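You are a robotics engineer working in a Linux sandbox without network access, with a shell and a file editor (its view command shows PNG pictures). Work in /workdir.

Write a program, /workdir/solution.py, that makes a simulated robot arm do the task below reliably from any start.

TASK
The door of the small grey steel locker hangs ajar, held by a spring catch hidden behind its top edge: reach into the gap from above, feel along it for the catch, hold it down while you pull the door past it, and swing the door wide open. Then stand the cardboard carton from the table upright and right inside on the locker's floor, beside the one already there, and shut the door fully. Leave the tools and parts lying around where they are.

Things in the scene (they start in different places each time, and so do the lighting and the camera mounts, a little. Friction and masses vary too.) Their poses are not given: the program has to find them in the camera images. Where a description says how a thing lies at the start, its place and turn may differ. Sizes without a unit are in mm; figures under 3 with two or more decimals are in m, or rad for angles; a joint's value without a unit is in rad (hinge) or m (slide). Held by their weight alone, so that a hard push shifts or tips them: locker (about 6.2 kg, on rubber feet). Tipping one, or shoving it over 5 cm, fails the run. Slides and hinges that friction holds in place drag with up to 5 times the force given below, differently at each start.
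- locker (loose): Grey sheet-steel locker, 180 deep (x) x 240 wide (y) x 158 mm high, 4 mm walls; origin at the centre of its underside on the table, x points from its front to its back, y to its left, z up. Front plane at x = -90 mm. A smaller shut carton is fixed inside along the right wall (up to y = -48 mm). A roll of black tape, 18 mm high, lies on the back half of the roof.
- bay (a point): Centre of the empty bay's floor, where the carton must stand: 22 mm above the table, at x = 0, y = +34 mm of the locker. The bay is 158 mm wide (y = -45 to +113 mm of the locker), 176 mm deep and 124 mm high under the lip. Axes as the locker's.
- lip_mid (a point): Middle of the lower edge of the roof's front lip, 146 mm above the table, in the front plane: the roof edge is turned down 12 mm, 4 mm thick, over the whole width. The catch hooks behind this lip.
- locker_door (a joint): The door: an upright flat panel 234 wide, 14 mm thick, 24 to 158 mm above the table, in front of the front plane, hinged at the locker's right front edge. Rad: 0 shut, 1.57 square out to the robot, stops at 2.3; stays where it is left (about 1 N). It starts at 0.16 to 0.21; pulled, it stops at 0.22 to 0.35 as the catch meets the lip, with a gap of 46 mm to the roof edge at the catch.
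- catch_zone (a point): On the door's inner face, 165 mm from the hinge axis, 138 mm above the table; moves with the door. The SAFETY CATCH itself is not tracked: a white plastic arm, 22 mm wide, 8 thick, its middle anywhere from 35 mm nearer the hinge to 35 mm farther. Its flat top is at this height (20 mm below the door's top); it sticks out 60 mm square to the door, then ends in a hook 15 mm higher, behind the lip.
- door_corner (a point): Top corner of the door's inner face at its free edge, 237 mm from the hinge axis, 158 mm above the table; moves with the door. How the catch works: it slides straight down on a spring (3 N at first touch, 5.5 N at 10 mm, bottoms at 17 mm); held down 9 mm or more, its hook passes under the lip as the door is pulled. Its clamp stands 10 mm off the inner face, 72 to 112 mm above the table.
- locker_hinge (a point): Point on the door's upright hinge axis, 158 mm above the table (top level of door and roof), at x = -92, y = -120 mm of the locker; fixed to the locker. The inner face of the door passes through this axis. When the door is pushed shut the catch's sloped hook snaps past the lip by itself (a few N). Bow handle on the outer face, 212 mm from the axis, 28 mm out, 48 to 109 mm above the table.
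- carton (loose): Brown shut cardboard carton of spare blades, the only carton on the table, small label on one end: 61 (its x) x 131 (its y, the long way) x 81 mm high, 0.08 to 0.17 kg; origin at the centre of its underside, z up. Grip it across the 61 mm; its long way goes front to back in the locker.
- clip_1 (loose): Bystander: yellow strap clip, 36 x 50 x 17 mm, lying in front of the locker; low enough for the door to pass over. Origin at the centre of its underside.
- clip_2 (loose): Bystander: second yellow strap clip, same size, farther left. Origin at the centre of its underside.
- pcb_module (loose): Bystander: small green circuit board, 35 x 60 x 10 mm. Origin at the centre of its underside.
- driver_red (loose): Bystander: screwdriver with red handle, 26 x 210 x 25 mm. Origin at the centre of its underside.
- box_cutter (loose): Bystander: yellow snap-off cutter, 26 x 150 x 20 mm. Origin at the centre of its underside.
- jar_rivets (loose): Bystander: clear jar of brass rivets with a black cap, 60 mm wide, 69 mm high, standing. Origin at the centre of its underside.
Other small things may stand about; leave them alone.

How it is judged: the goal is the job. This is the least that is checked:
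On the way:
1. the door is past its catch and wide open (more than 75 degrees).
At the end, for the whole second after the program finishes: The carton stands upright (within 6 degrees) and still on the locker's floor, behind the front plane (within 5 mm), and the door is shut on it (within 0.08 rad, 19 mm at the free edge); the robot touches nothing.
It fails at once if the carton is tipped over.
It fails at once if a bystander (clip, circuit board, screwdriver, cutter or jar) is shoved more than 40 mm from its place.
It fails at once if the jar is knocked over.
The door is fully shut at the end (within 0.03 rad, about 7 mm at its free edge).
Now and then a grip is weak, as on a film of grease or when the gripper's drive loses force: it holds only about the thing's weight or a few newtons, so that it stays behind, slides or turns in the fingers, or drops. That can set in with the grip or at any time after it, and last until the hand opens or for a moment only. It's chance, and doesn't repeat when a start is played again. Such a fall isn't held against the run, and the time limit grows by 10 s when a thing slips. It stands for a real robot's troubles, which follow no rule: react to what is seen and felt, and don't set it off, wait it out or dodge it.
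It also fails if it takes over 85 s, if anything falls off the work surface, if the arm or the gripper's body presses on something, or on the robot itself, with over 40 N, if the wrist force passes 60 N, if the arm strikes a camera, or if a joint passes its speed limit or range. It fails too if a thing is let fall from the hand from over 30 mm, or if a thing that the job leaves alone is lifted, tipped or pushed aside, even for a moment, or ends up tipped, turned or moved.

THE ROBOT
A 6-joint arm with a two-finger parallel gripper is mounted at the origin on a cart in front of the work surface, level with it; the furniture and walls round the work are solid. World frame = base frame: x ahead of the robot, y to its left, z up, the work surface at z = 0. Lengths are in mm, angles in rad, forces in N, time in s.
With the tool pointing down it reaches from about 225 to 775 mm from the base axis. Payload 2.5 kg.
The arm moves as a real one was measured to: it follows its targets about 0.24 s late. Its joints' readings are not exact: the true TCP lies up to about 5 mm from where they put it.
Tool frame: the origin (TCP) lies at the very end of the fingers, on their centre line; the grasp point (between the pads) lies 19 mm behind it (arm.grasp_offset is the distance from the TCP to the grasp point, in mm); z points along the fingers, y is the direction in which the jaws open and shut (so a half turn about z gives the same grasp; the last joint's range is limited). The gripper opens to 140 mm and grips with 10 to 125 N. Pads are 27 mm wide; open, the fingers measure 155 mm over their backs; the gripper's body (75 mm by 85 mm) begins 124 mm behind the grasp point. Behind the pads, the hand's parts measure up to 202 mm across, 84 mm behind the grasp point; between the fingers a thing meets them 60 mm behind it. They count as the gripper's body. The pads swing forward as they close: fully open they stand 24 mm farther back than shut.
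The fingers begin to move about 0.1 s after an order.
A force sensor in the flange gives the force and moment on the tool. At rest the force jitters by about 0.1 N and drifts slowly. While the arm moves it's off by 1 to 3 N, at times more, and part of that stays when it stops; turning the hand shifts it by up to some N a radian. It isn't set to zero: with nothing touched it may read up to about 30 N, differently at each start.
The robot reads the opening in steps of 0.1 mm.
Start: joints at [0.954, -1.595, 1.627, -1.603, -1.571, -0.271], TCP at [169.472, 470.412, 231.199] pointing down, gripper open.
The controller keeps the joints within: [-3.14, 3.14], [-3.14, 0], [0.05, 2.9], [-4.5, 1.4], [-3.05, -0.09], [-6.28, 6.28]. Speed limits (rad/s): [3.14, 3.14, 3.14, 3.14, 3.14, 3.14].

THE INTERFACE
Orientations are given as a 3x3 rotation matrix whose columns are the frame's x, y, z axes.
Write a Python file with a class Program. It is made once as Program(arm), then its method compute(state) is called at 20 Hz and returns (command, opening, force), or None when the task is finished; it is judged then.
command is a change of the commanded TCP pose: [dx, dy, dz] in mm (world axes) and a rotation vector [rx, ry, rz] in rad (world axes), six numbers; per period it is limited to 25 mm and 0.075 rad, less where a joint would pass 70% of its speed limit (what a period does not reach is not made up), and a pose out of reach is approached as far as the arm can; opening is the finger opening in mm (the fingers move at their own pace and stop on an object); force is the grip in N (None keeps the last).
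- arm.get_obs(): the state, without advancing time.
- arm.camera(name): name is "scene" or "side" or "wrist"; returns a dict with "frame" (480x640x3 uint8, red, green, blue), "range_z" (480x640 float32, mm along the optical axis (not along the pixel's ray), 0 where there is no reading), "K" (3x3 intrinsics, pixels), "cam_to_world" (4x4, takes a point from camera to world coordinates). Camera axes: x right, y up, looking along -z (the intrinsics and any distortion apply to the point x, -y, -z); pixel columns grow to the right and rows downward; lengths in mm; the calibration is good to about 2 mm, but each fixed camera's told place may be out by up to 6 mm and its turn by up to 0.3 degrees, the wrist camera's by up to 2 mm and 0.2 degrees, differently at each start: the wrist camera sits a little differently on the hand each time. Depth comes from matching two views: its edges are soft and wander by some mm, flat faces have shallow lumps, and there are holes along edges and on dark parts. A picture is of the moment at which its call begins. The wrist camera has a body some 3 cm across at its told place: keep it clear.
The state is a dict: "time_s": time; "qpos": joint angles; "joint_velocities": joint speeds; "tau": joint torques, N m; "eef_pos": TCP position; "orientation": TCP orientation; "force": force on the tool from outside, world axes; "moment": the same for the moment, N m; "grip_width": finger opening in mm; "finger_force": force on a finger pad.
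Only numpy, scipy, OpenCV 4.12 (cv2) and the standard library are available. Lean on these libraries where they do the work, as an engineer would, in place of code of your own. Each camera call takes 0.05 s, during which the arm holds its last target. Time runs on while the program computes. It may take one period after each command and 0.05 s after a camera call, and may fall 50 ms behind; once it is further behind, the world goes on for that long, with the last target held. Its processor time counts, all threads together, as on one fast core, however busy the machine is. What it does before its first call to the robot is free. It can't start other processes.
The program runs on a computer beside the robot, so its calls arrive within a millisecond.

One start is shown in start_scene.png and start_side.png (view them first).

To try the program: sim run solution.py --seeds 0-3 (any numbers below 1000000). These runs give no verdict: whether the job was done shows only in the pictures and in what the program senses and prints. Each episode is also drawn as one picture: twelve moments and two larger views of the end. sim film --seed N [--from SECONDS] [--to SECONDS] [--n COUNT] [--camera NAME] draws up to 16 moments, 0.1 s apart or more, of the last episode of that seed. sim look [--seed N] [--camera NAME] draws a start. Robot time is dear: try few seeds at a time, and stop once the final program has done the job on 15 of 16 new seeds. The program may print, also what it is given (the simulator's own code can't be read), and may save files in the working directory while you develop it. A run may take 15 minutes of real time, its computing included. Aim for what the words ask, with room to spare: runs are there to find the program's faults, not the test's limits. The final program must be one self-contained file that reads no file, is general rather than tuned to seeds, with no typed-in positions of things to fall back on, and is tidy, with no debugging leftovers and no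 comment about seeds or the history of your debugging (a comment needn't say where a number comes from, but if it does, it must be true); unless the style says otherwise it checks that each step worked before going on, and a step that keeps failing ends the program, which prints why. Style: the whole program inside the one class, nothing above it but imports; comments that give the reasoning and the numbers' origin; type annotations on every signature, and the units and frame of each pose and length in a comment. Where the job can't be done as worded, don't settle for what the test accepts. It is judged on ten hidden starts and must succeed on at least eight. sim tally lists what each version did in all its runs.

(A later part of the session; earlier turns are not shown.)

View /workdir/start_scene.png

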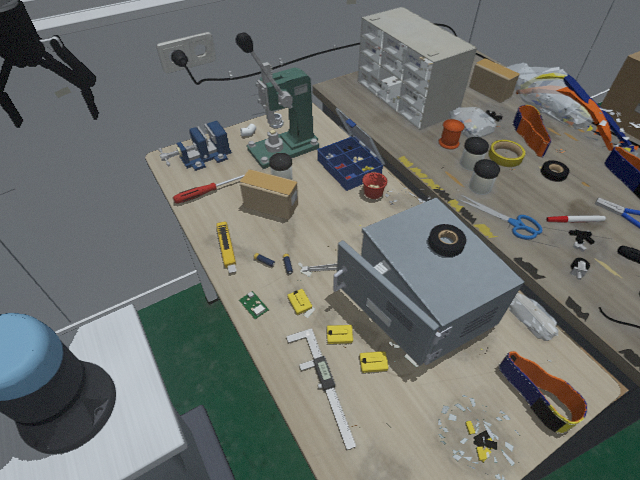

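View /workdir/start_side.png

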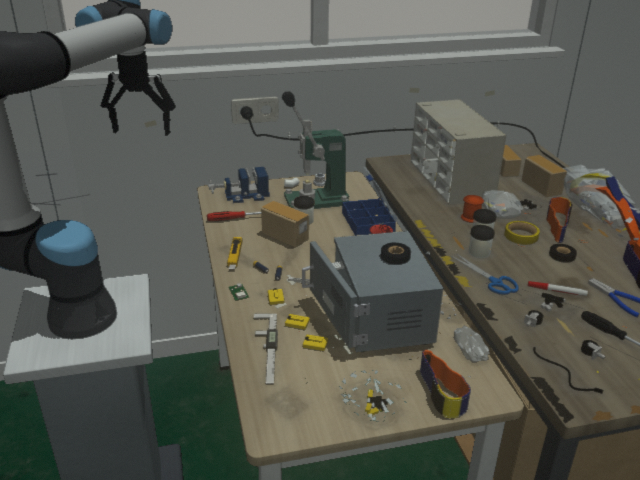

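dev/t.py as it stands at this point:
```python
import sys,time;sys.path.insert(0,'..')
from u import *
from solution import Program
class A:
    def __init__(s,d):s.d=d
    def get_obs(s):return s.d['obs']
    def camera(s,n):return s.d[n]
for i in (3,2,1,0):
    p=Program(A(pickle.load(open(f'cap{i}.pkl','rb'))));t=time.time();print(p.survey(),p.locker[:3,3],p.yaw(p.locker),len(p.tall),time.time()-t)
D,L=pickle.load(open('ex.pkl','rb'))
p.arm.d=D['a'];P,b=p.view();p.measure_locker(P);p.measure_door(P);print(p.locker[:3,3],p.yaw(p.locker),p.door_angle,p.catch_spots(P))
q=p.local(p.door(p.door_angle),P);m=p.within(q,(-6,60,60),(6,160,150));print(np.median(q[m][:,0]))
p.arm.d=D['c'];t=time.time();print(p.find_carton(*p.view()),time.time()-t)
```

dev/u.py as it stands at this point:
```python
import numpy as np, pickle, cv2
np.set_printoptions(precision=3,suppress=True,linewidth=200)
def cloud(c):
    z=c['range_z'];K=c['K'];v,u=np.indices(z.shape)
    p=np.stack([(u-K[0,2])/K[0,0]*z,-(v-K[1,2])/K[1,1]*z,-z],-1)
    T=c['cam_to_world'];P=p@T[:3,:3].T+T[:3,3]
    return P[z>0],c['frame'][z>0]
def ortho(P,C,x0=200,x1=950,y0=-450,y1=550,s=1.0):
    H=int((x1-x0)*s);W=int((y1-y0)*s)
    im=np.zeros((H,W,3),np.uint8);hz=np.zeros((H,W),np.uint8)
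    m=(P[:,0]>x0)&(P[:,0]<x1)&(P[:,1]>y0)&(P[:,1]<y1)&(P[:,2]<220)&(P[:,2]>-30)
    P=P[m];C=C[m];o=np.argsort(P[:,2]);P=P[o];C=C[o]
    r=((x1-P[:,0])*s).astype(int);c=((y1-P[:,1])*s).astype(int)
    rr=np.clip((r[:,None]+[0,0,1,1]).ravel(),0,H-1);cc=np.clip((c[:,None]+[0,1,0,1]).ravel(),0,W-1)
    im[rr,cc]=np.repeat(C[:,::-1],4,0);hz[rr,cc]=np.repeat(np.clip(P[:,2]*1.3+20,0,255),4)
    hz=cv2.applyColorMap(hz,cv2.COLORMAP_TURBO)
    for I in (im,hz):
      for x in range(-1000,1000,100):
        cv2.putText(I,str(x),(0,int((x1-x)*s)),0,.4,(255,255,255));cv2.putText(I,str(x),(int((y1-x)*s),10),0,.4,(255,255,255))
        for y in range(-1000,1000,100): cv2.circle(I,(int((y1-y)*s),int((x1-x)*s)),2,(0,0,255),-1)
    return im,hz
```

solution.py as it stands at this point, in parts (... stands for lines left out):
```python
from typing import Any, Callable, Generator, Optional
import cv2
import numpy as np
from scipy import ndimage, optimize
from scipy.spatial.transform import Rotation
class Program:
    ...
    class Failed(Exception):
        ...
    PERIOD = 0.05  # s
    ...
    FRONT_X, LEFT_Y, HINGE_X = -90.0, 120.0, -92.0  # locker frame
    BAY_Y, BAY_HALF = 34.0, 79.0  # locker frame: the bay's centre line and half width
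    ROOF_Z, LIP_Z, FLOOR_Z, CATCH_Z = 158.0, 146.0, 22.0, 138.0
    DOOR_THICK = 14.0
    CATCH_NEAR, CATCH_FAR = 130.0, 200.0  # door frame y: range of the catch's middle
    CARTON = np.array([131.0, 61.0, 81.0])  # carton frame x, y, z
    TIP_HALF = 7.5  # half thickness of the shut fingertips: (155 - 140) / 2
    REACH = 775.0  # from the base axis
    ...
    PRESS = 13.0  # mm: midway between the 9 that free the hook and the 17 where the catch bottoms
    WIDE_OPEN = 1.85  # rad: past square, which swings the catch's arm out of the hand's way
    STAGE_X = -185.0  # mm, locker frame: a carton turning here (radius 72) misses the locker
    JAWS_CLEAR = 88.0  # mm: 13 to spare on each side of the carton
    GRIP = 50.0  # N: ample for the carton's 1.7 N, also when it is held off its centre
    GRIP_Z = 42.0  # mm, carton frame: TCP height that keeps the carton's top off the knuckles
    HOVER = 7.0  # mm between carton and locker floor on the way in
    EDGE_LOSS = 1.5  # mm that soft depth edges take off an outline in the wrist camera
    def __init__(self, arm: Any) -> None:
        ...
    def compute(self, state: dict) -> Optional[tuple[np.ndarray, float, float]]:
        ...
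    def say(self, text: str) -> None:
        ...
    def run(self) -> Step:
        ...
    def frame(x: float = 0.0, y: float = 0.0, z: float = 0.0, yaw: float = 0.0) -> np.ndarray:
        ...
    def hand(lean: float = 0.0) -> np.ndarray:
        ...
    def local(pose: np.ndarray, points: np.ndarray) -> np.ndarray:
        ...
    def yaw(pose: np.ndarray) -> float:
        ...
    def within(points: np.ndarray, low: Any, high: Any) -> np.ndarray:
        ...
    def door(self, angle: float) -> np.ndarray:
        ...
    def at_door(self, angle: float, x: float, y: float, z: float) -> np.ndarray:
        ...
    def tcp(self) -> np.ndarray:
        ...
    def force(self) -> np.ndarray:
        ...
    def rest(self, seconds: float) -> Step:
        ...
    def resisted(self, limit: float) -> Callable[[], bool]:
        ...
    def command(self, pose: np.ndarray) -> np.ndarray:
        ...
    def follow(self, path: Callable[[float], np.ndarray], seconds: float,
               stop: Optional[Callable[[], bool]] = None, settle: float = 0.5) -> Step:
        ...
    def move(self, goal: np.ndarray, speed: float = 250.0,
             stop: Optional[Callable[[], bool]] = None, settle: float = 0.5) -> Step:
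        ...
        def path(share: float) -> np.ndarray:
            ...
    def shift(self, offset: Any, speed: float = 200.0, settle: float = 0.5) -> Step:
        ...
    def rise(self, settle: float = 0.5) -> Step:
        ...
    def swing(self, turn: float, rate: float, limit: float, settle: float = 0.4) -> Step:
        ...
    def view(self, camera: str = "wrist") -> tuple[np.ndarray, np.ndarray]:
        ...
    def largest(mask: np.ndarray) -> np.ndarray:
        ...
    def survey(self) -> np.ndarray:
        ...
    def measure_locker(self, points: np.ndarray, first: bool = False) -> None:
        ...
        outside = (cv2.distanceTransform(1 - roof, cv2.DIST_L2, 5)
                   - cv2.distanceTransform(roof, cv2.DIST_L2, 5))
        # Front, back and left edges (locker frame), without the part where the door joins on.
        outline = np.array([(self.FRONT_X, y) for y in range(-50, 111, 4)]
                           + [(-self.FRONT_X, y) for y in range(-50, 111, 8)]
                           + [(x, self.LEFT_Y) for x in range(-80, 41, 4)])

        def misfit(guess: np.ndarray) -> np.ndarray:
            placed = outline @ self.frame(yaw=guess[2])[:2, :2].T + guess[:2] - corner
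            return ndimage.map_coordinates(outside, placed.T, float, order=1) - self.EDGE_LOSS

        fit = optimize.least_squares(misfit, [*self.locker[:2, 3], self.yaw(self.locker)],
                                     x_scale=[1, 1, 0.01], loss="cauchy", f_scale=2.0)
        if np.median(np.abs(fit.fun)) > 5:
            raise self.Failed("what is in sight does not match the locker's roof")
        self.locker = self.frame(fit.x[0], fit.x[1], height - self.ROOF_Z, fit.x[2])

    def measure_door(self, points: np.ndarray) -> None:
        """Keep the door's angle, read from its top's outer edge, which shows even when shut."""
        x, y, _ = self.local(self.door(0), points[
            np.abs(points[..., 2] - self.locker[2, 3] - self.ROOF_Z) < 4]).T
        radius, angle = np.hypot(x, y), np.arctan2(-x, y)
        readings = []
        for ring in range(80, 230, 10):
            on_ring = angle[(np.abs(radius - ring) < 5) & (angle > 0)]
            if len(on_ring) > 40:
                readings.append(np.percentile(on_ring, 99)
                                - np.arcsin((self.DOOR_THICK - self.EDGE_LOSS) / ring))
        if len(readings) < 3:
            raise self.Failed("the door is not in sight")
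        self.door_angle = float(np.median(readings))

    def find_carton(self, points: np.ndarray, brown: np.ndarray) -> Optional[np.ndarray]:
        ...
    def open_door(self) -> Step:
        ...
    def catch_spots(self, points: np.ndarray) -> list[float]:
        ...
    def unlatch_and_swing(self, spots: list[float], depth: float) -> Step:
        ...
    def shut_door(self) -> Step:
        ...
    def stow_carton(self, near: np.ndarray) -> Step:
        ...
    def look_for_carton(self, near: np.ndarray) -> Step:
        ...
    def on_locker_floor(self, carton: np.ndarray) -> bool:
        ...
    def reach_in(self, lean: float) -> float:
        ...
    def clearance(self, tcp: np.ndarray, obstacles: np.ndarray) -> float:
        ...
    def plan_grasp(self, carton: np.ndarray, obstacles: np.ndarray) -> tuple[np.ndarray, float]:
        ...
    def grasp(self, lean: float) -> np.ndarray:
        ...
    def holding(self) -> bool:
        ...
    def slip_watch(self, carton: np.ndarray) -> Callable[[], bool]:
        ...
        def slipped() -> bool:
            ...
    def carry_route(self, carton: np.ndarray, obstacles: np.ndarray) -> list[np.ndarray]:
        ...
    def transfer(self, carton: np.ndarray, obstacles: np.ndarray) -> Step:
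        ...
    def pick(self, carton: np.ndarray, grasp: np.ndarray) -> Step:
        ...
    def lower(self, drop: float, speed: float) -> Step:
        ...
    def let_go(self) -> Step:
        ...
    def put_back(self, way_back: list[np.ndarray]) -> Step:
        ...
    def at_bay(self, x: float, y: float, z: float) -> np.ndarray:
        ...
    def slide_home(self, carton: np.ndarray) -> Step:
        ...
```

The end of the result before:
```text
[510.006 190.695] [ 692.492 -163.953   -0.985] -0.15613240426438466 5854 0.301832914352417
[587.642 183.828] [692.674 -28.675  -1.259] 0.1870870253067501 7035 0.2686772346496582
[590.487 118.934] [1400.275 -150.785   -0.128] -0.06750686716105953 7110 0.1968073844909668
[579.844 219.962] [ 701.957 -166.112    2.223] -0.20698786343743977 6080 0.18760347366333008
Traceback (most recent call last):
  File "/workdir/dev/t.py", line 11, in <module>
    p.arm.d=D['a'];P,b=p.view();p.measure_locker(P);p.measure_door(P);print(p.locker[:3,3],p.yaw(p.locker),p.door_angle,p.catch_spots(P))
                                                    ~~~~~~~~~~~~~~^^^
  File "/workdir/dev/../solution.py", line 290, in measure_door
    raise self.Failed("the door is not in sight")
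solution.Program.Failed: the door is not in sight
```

```bash
cd /workdir; python3 - <<'E'
s=open('solution.py').read()
a=s.index("        def misfit(guess");b=s.index("    def measure_door")
s=s[:a]+'''        def misfit(change: np.ndarray) -> np.ndarray:
            pose = self.locker @ self.frame(change[0], change[1], 0, change[2])
            placed = outline @ pose[:2, :2].T + pose[:2, 3] - corner
            return ndimage.map_coordinates(outside, placed.T, float, order=1) - self.EDGE_LOSS

        most = np.array([30.0, 30.0, 0.2])  # change of x, y (mm, locker frame) and yaw (rad)
        fit = optimize.least_squares(misfit, np.zeros(3), bounds=(-most, most), x_scale=most / 10,
                                     loss="cauchy", f_scale=2.0)
        if np.median(np.abs(fit.fun)) > 5:
            raise self.Failed("what is in sight does not match the locker's roof")
        self.locker = self.locker @ self.frame(fit.x[0], fit.x[1], 0, fit.x[2])
        self.locker[2, 3] = height - self.ROOF_Z

'''+s[b:]
open('solution.py','w').write(s)
E
cd dev; python3 t.py
```

```text
[510.006 190.695] [ 692.492 -163.953   -0.985] -0.1561317522066292 5854 0.4952211380004883
[587.642 183.828] [692.674 -28.675  -1.259] 0.18708689362182443 7035 0.29361796379089355
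[590.487 118.934] [ 700.398 -145.842   -0.128] 0.01894713863493559 7110 0.2648940086364746
[579.844 219.962] [ 701.956 -166.113    2.223] -0.20699740214725867 6080 0.19559502601623535
[ 709.977 -158.743   -2.138] -0.18544243063974075 0.18079267263221704 [190.32916706002064, np.float64(200.0), np.float64(182.5), np.float64(165.0), np.float64(147.5), np.float64(130.0)]
1.3791377704787395
[[  0.443  -0.897  -0.001 584.355]
 [  0.897   0.443   0.003 229.793]
 [ -0.002  -0.002   1.     -2.822]
 [  0.      0.      0.      1.   ]] 0.40164875984191895
```

```bash
cd /workdir; cat solution.py dev/dbg.txt > dev/d.py; time sim run dev/d.py --seeds 0-1
```

```text
seed 0: ran (28.95 s)
  peaks (forces smoothed over 0.04 s; joint_speed as a share of its limit): {'wrist_N': 8.38, 'joint_speed': 0.45}
  printed:
      0.0 s     L [ 701.9 -166.     2.2] -0.212
      4.2 s     L [ 710.7 -159.1   -2.1] -0.182
      4.2 s  locker at [ 711. -159.] mm, turned -0.18 rad, door at 0.181 rad
      9.2 s  felt 6.2 N at 195 mm from the hinge
     14.2 s  door pulled to 1.84 rad
     16.9 s     C [585.7 232.7  -2.3] 1.112 up [ 0.005 -0.004]
     16.9 s  carton at [586. 233.] mm, turned 1.11 rad; hand leans 0.7 rad with 87 mm of room
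     19.0 s     C [585.5 228.7  -3. ] 1.109 up [-0.003  0.003]
     27.6 s  giving up: too little of the locker's roof is in sight
    log 4.06
seed 1: ran (28.75 s, 0.05 s of it while the program computed)
  peaks (forces smoothed over 0.04 s; joint_speed as a share of its limit): {'wrist_N': 19.29, 'joint_speed': 0.38}
  printed:
      0.0 s     L [692.4 -29.7  -1.3] 0.192
      3.8 s     L [696.  -23.5  -2.6] 0.185
      3.8 s  locker at [696. -24.] mm, turned 0.19 rad, door at 0.187 rad
      9.8 s  felt 6.2 N at 132 mm from the hinge
     15.2 s  door pulled to 1.79 rad
     17.4 s     C [589.3 194.5  -2.6] 0.718 up [0.003 0.001]
     17.4 s  carton at [589. 194.] mm, turned 0.72 rad; hand leans 0.7 rad with 8 mm of room
     19.2 s     C [588.3 191.4  -3. ] 0.725 up [-0.001  0.007]
     27.4 s  giving up: too little of the locker's roof is in sight
    log 0.86
seed 0 drawn, picture: /workdir/pics/film_7_0.png
seed 1 drawn, picture: /workdir/pics/film_7_1.png
2 run

real	3m33.281s
user	0m0.087s
sys	0m0.024s
```

View /workdir/pics/film_7_1.png

```bash
cd /workdir/dev; cat > v.py <<'E'
import sys
from u import *
L,S=pickle.load(open(f'log_{sys.argv[1]}.pkl','rb'))
I=[cv2.putText(s[4]['frame'][...,::-1].copy(),'%d %.1f'%(i,s[1]['time_s']),(5,25),0,.8,(0,0,255),2) for i,s in enumerate(S)][1:]
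while len(I)%3:I.append(I[0]*0)
cv2.imwrite('w.png',np.vstack([np.hstack(I[k:k+3]) for k in range(0,len(I),3)]))
if len(sys.argv)>2:
  a,b,k=map(float,sys.argv[2:5]);z=None
  for st,T,o in L[::int(k)]:
    if a<=st['time_s']<=b:
        f=st['force']@st['orientation'];z=f if z is None else z
        print('%.2f'%st['time_s'],st['eef_pos'].round(1),(T[:3,3]-st['eef_pos']).round(1),(f-z).round(1),'%.1f %.1f'%(st['grip_width'],st['finger_force']))
E
python3 v.py 0.86 5 15 3
```

View /workdir/dev/w.png

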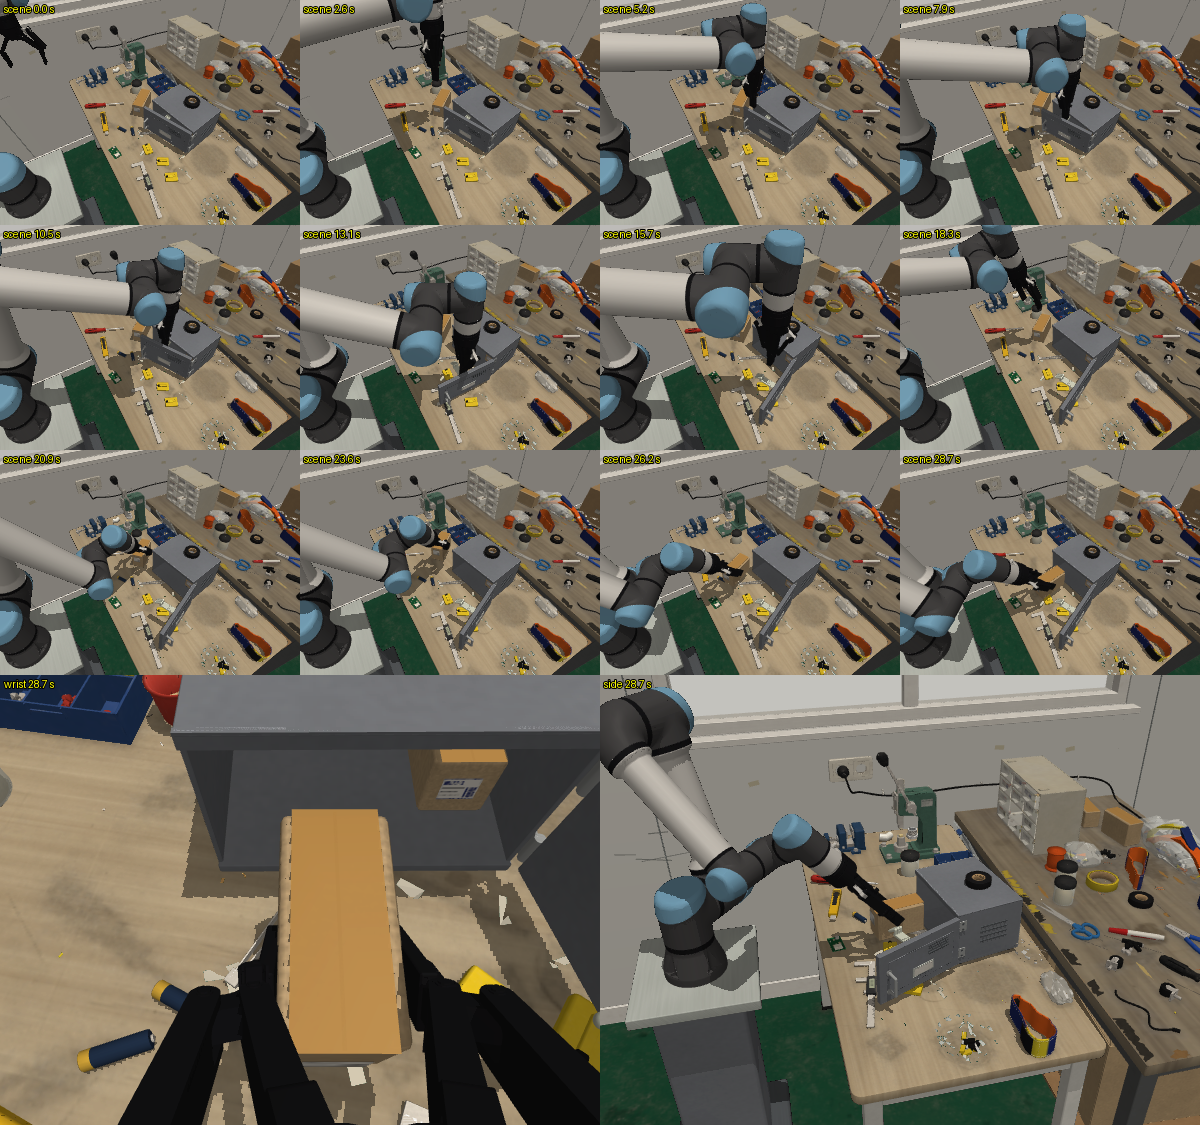

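```text
5.05 [566.9  43.2 159.1] [ -0.1   0.  -12.2] [0. 0. 0.] 0.0 0.0
5.20 [566.8  43.2 152.6] [-0.   0.  -8.1] [-0.2 -0.8 -0.1] 0.0 0.0
5.35 [566.8  43.2 147.6] [-0.   0.  -3.2] [ 0.5 -0.3  0.3] 0.0 0.0
5.50 [566.8  43.2 145.4] [ 0.  0. -1.] [ 0.6 -0.2 -0. ] 0.0 0.0
5.65 [566.8  43.2 144.8] [-2.  -1.  -0.3] [ 0.1 -0.1  0.3] 0.0 0.0
5.80 [566.   42.8 144.5] [-6.7 -3.3 -0.1] [ 0.5 -0.5  0.1] 0.0 0.0
5.95 [562.9  41.3 144.4] [-10.7  -5.3   0.1] [-0.7 -0.2  1. ] 0.0 0.0
6.10 [557.6  38.6 144.5] [-11.6  -5.7  -0. ] [-0.4 -1.   0.9] 0.0 0.0
6.25 [551.5  36.  144.5] [-8.9 -4.7 -0. ] [-3.3 -3.5  0.7] -0.0 1.3
6.40 [546.5  33.5 144.5] [-4.  -2.4 -0.1] [-3.3 -3.   0.5] -0.0 1.3
6.55 [543.9  32.3 144.6] [-1.5 -1.1 -0.1] [-2.9 -4.4  0.4] -0.0 1.3
6.70 [543.   31.9 144.5] [ 0.4 -2.3 -0.1] [-2.6 -3.8 -0. ] -0.0 1.3
6.85 [543.1  31.2 144.5] [ 5.1 -9.6 -0.1] [-3.3 -4.2  1. ] -0.0 1.3
7.00 [545.2  27.  144.5] [ 10.7 -18.5  -0.1] [-0.8 -1.7  0.4] -0.0 0.2
7.15 [550.4  18.1 144.5] [ 14.7 -24.8  -0. ] [-1.8 -0.5  0.7] -0.0 0.0
7.30 [558.    5.6 144.5] [ 15.5 -26.4  -0.1] [0.1 0.4 1.5] -0.0 0.0
7.45 [566.3  -8.4 144.5] [ 13.1 -22.4  -0.1] [-0.9 -0.4  0.2] -0.0 0.0
7.60 [573.7 -21.  144.5] [  7.8 -13.4  -0. ] [-0.3 -0.7  1.3] -0.0 0.0
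7.75 [578.6 -29.3 144.5] [ 3.  -5.1 -0. ] [ 0.9 -0.3 -0.4] -0.0 0.0
7.90 [580.6 -32.8 144.4] [ 0.9 -1.6 -0. ] [-0.  -0.5  0.6] -0.0 0.0
8.05 [581.2 -33.9 144.4] [ 0.3 -0.4  0. ] [-0.1 -0.6  0.4] -0.0 0.0
8.20 [581.4 -34.2 144.5] [ 0.1 -0.1 -0. ] [-0.1 -1.   0.3] -0.0 0.0
8.35 [581.5 -34.4 144.5] [ 0.  -0.  -0.6] [ 0.  -0.6  0.2] -0.0 0.0
8.50 [581.5 -34.4 144.3] [ 0.  -0.  -3.1] [ 0.  -0.9 -0.1] -0.0 0.0
8.65 [581.5 -34.4 143. ] [-0.   0.  -6.1] [-0.3 -0.2  0.1] -0.0 0.0
8.80 [581.5 -34.4 140. ] [-0.   0.  -8.3] [-0.3 -0.4  0.3] -0.0 0.0
8.95 [581.5 -34.4 135.8] [-0.   0.  -8.8] [-0.4 -0.   0.7] -0.0 0.0
9.10 [581.6 -34.4 131.3] [-0.1  0.  -7.7] [-0.2  0.7 -3.2] 0.0 1.8
9.25 [581.6 -34.4 127.2] [-0.1 -0.  -4.8] [-1.1  0.2 -4.7] 0.0 2.3
9.40 [581.6 -34.4 124.5] [-0.1  0.  -2.1] [-1.8  1.1 -4.6] 0.0 2.7
9.55 [581.6 -34.4 123.4] [-0.1  0.  -0.9] [-1.6  0.7 -5.4] 0.0 2.8
9.70 [581.6 -34.4 123. ] [-0.1  0.  -0.6] [-1.6  0.9 -5.8] 0.0 2.9
9.85 [581.6 -34.4 122.9] [-0.2 -0.  -0.5] [-1.7  1.3 -5.9] 0.0 2.9
10.00 [581.6 -34.4 122.9] [-1.2 -0.4 -0.5] [-1.7  0.9 -5.6] 0.0 2.9
10.15 [581.4 -34.5 123. ] [-3.2 -1.2 -0.5] [-1.1 -1.7 -6.1] 0.0 2.9
10.30 [580.5 -34.8 123.2] [-5.6 -2.2 -0.7] [-0.  -5.6 -5.2] -0.0 2.8
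10.45 [578.1 -35.7 123.2] [-7.  -3.1 -0.7] [-1.3 -5.7 -6.2] -0.0 2.8
10.60 [574.9 -37.  123.1] [-7.9 -3.8 -0.7] [-1.5 -6.6 -4.3] -0.0 2.8
10.75 [571.1 -38.6 123.1] [-8.  -4.3 -0.6] [-2.4 -5.7 -4.5] -0.0 2.8
10.90 [567.3 -40.7 123.1] [-7.6 -4.2 -0.7] [-1.1 -6.1 -5.4] -0.0 2.8
11.05 [563.6 -42.8 123.2] [-6.6 -3.7 -0.7] [-1.  -5.5 -5.2] -0.0 2.8
11.20 [560.3 -44.7 123.1] [-5.  -2.9 -0.7] [-1.  -5.  -5.4] -0.0 2.8
11.35 [557.8 -46.1 123.1] [-3.1 -1.9 -0.7] [-1.4 -5.9 -4.6] -0.0 2.8
11.50 [556.3 -47.1 123.1] [-1.8 -1.1 -0.7] [-1.  -5.3 -5. ] -0.0 2.8
11.65 [555.6 -47.5 123.1] [-3.8 -2.5 -0.7] [-1.1 -5.5 -4.8] -0.0 2.8
11.80 [554.3 -48.3 123.1] [-8.1 -5.8 -0.6] [-2.  -5.5 -4.5] -0.0 2.9
11.95 [550.7 -50.7 123. ] [-12.5 -10.2  -0.5] [-1.8 -5.5 -5.2] -0.0 2.9
12.10 [545.1 -55.5 123.1] [-16.3 -14.9  -0.7] [-1.7 -7.3 -4.1] -0.0 3.3
12.25 [536.9 -62.4 123. ] [-17.9 -20.4  -0.6] [-5.6 -6.4 -6.6] -0.0 3.9
12.40 [527.5 -72.2 122.9] [-17.5 -25.6  -0.5] [-8.2 -6.5 -9. ] -0.0 4.8
12.55 [518.  -84.8 122.8] [-15.3 -30.   -0.4] [-11.1  -7.7 -10.8] -0.0 5.8
12.70 [509.3 -99.9 122.7] [-11.5 -32.9  -0.3] [-14.6  -7.2 -12.4] -0.0 6.5
12.85 [ 502.5 -116.9  122.7] [ -6.9 -33.7  -0.2] [-15.7  -8.7 -11.8] -0.0 7.1
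13.00 [ 497.9 -134.6  122.7] [ -2.3 -32.4  -0.2] [-16.2  -6.3 -12.7] -0.0 7.1
13.15 [ 495.8 -152.   122.6] [  1.5 -29.2  -0.2] [-16.1  -9.1 -11.8] -0.0 6.8
13.30 [ 495.9 -168.   122.6] [  3.9 -24.5  -0.1] [-13.9  -9.4  -9.4] -0.0 6.2
13.45 [ 497.4 -181.6  122.6] [  4.7 -18.7  -0.2] [-13.5  -7.9  -8.6] -0.0 5.7
13.60 [ 499.6 -192.2  122.6] [  4.  -12.3  -0.2] [-11.4  -7.7  -6.4] -0.0 5.3
13.75 [ 501.7 -199.5  122.6] [ 2.3 -5.8 -0.2] [-8.8 -8.2 -6.4] -0.0 5.2
13.90 [ 502.9 -203.3  122.7] [ 1.  -2.  -0.2] [-8.5 -8.9 -5.6] -0.0 5.0
14.05 [ 503.4 -204.7  122.7] [ 0.6 -0.7 -0.2] [-8.  -8.6 -6.1] -0.0 5.0
14.20 [ 503.5 -205.1  122.7] [ 0.4 -0.3  8.9] [-7.6 -8.9 -6. ] -0.0 4.9
14.35 [ 503.6 -205.2  125.6] [ 0.4 -0.1 44.6] [-6.7 -5.7 -3.1] 0.0 2.5
14.50 [ 504.1 -205.4  144.8] [-0.1  0.1 64.1] [-3.8 -4.8  3.8] 0.0 0.0
14.65 [ 504.8 -206.   177.9] [-0.8  0.6 40.1] [-3.9 -2.5  0.5] 0.0 0.0
14.80 [ 504.8 -206.   203.4] [-0.8  0.6 14.6] [-3.3 -2.7  0.2] 0.0 0.0
14.95 [ 504.3 -205.6  213.5] [-0.4  0.3  4.5] [-4.5 -3.3  0.9] 0.0 0.0
```

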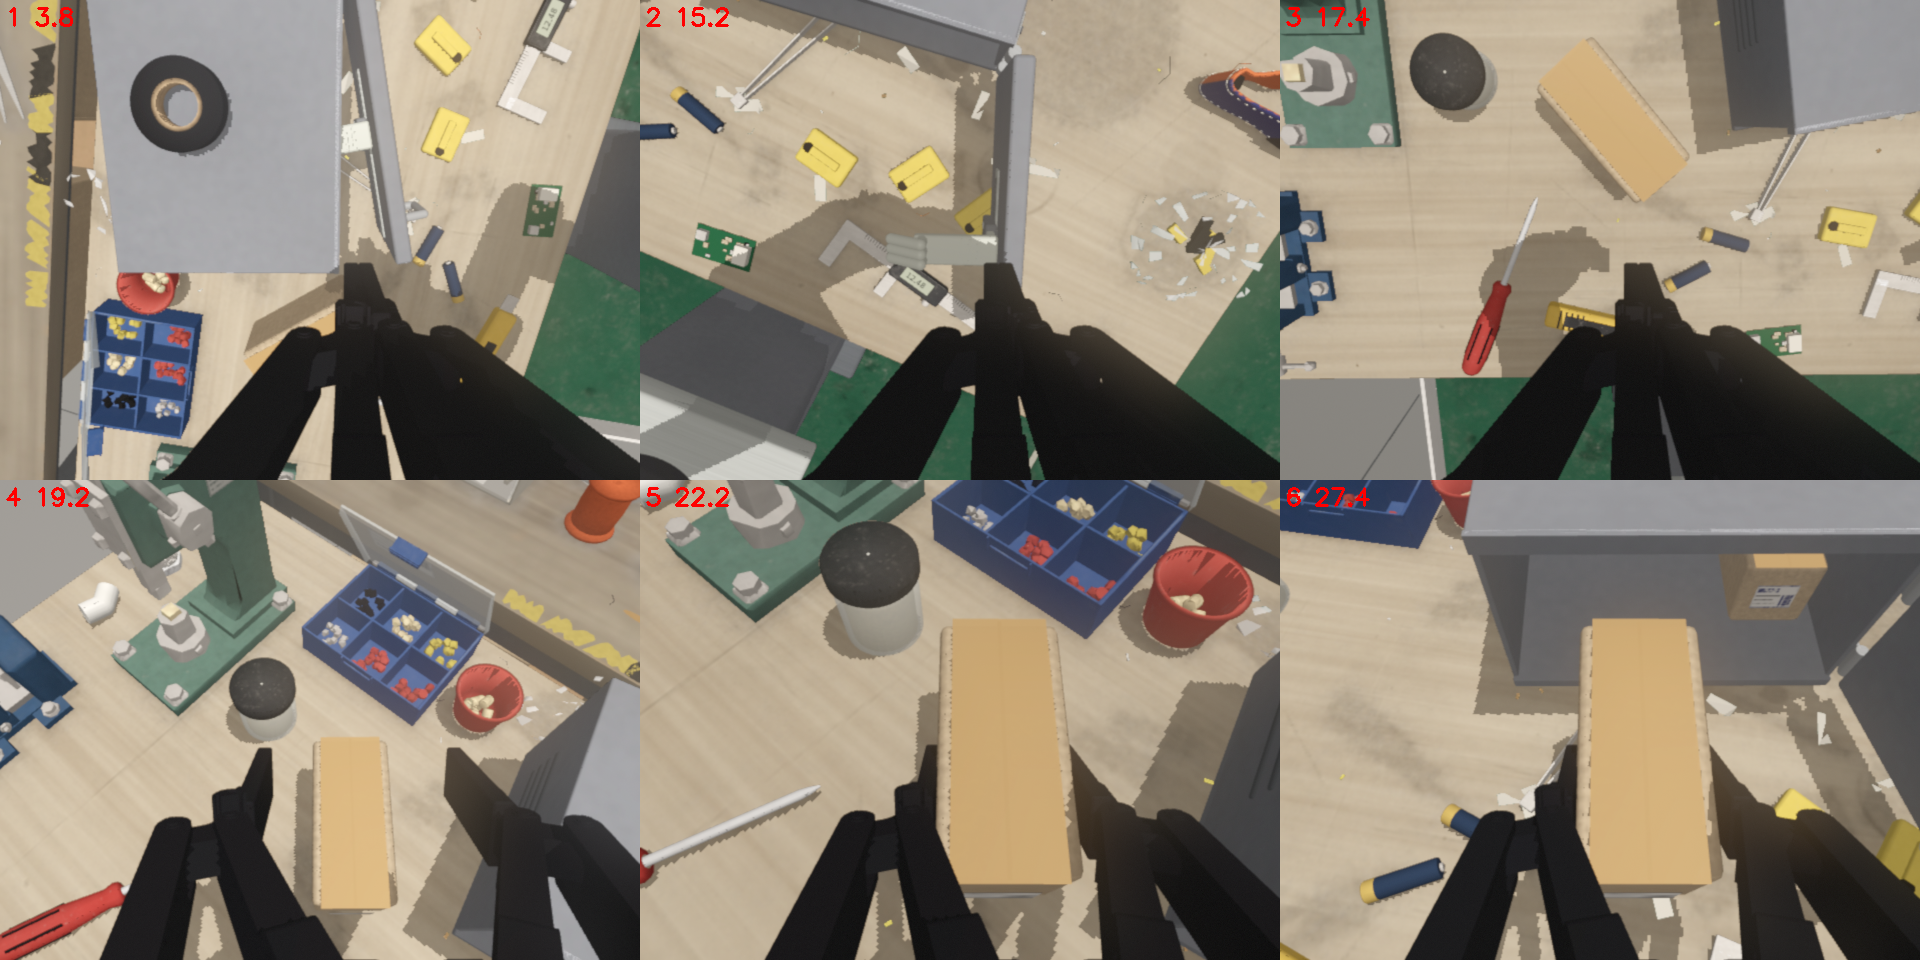

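```bash
cd /workdir/dev; cat > k.py <<'E'
import sys,glob;sys.path.insert(0,'..')
from u import *
from solution import Program
from scipy.spatial.distance import cdist
def fk(q):
    d=[162.5,0,0,133.3,99.7,99.6];a=[0,-425,-392.2,0,0,0];al=[np.pi/2,0,0,np.pi/2,-np.pi/2,0];T=np.diag([-1,-1,1,1.]);o=[]
    for i in range(6):
        c,s,ca,sa=np.cos(q[i]),np.sin(q[i]),np.cos(al[i]),np.sin(al[i]);T=T@np.array([[c,-s*ca,s*sa,a[i]*c],[s,c*ca,-c*sa,a[i]*s],[0,sa,ca,d[i]],[0,0,0,1]]);o.append(T)
    return o
for f in sorted(glob.glob('log_*.pkl')):
    L,S=pickle.load(open(f,'rb'));Q=np.array([l[0]['qpos'] for l in L]);m=[]
    for q in Q[::3]:
        F=fk(q);n=F[0][:3,2];up=np.linspace(F[0][:3,3],F[1][:3,3],15)+138*n
        w=np.vstack([np.linspace(F[2][:3,3],F[3][:3,3],5),np.linspace(F[3][:3,3]-30*F[3][:3,2],F[4][:3,3],5),[F[4][:3,3]-30*F[4][:3,2]]])
        m.append((cdist(np.vstack([up,F[0][None,:3,3]]),w).min(),w[:,2].min()))
    print(f,Q.min(0),Q.max(0),np.min(m,0))
    for n,st,Lk,T,c in S[6:8]:
        P=Program.local(Lk,cloud(c)[0]);r=P[Program.within(P,(-110,-40,150),(0,140,166))]
        if len(r): z=np.median(r[:,2]);r=r[abs(r[:,2]-z)<3];print('  ',len(r),z,np.percentile(r[:,0],2),np.percentile(r[:,1],99.7),st['finger_force'],st['grip_width'])
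E
python3 k.py
```

```text
log_0.86.pkl [-0.692 -1.878  1.276 -2.991 -1.572 -1.1  ] [ 0.954 -1.355  2.598 -1.468 -0.958  1.218] [173.228 244.307]
   19676 157.756234323034 -95.70530496909065 121.64359098123313 50.240238904953 60.003
log_4.06.pkl [-0.864 -1.746  1.111 -3.086 -1.573 -1.257] [ 0.954 -1.256  2.536 -1.425 -0.893  1.477] [197.817 269.798]
   18878 157.18335054533992 -94.27046634475303 119.48234529210264 50.260135531425476 60.003
```

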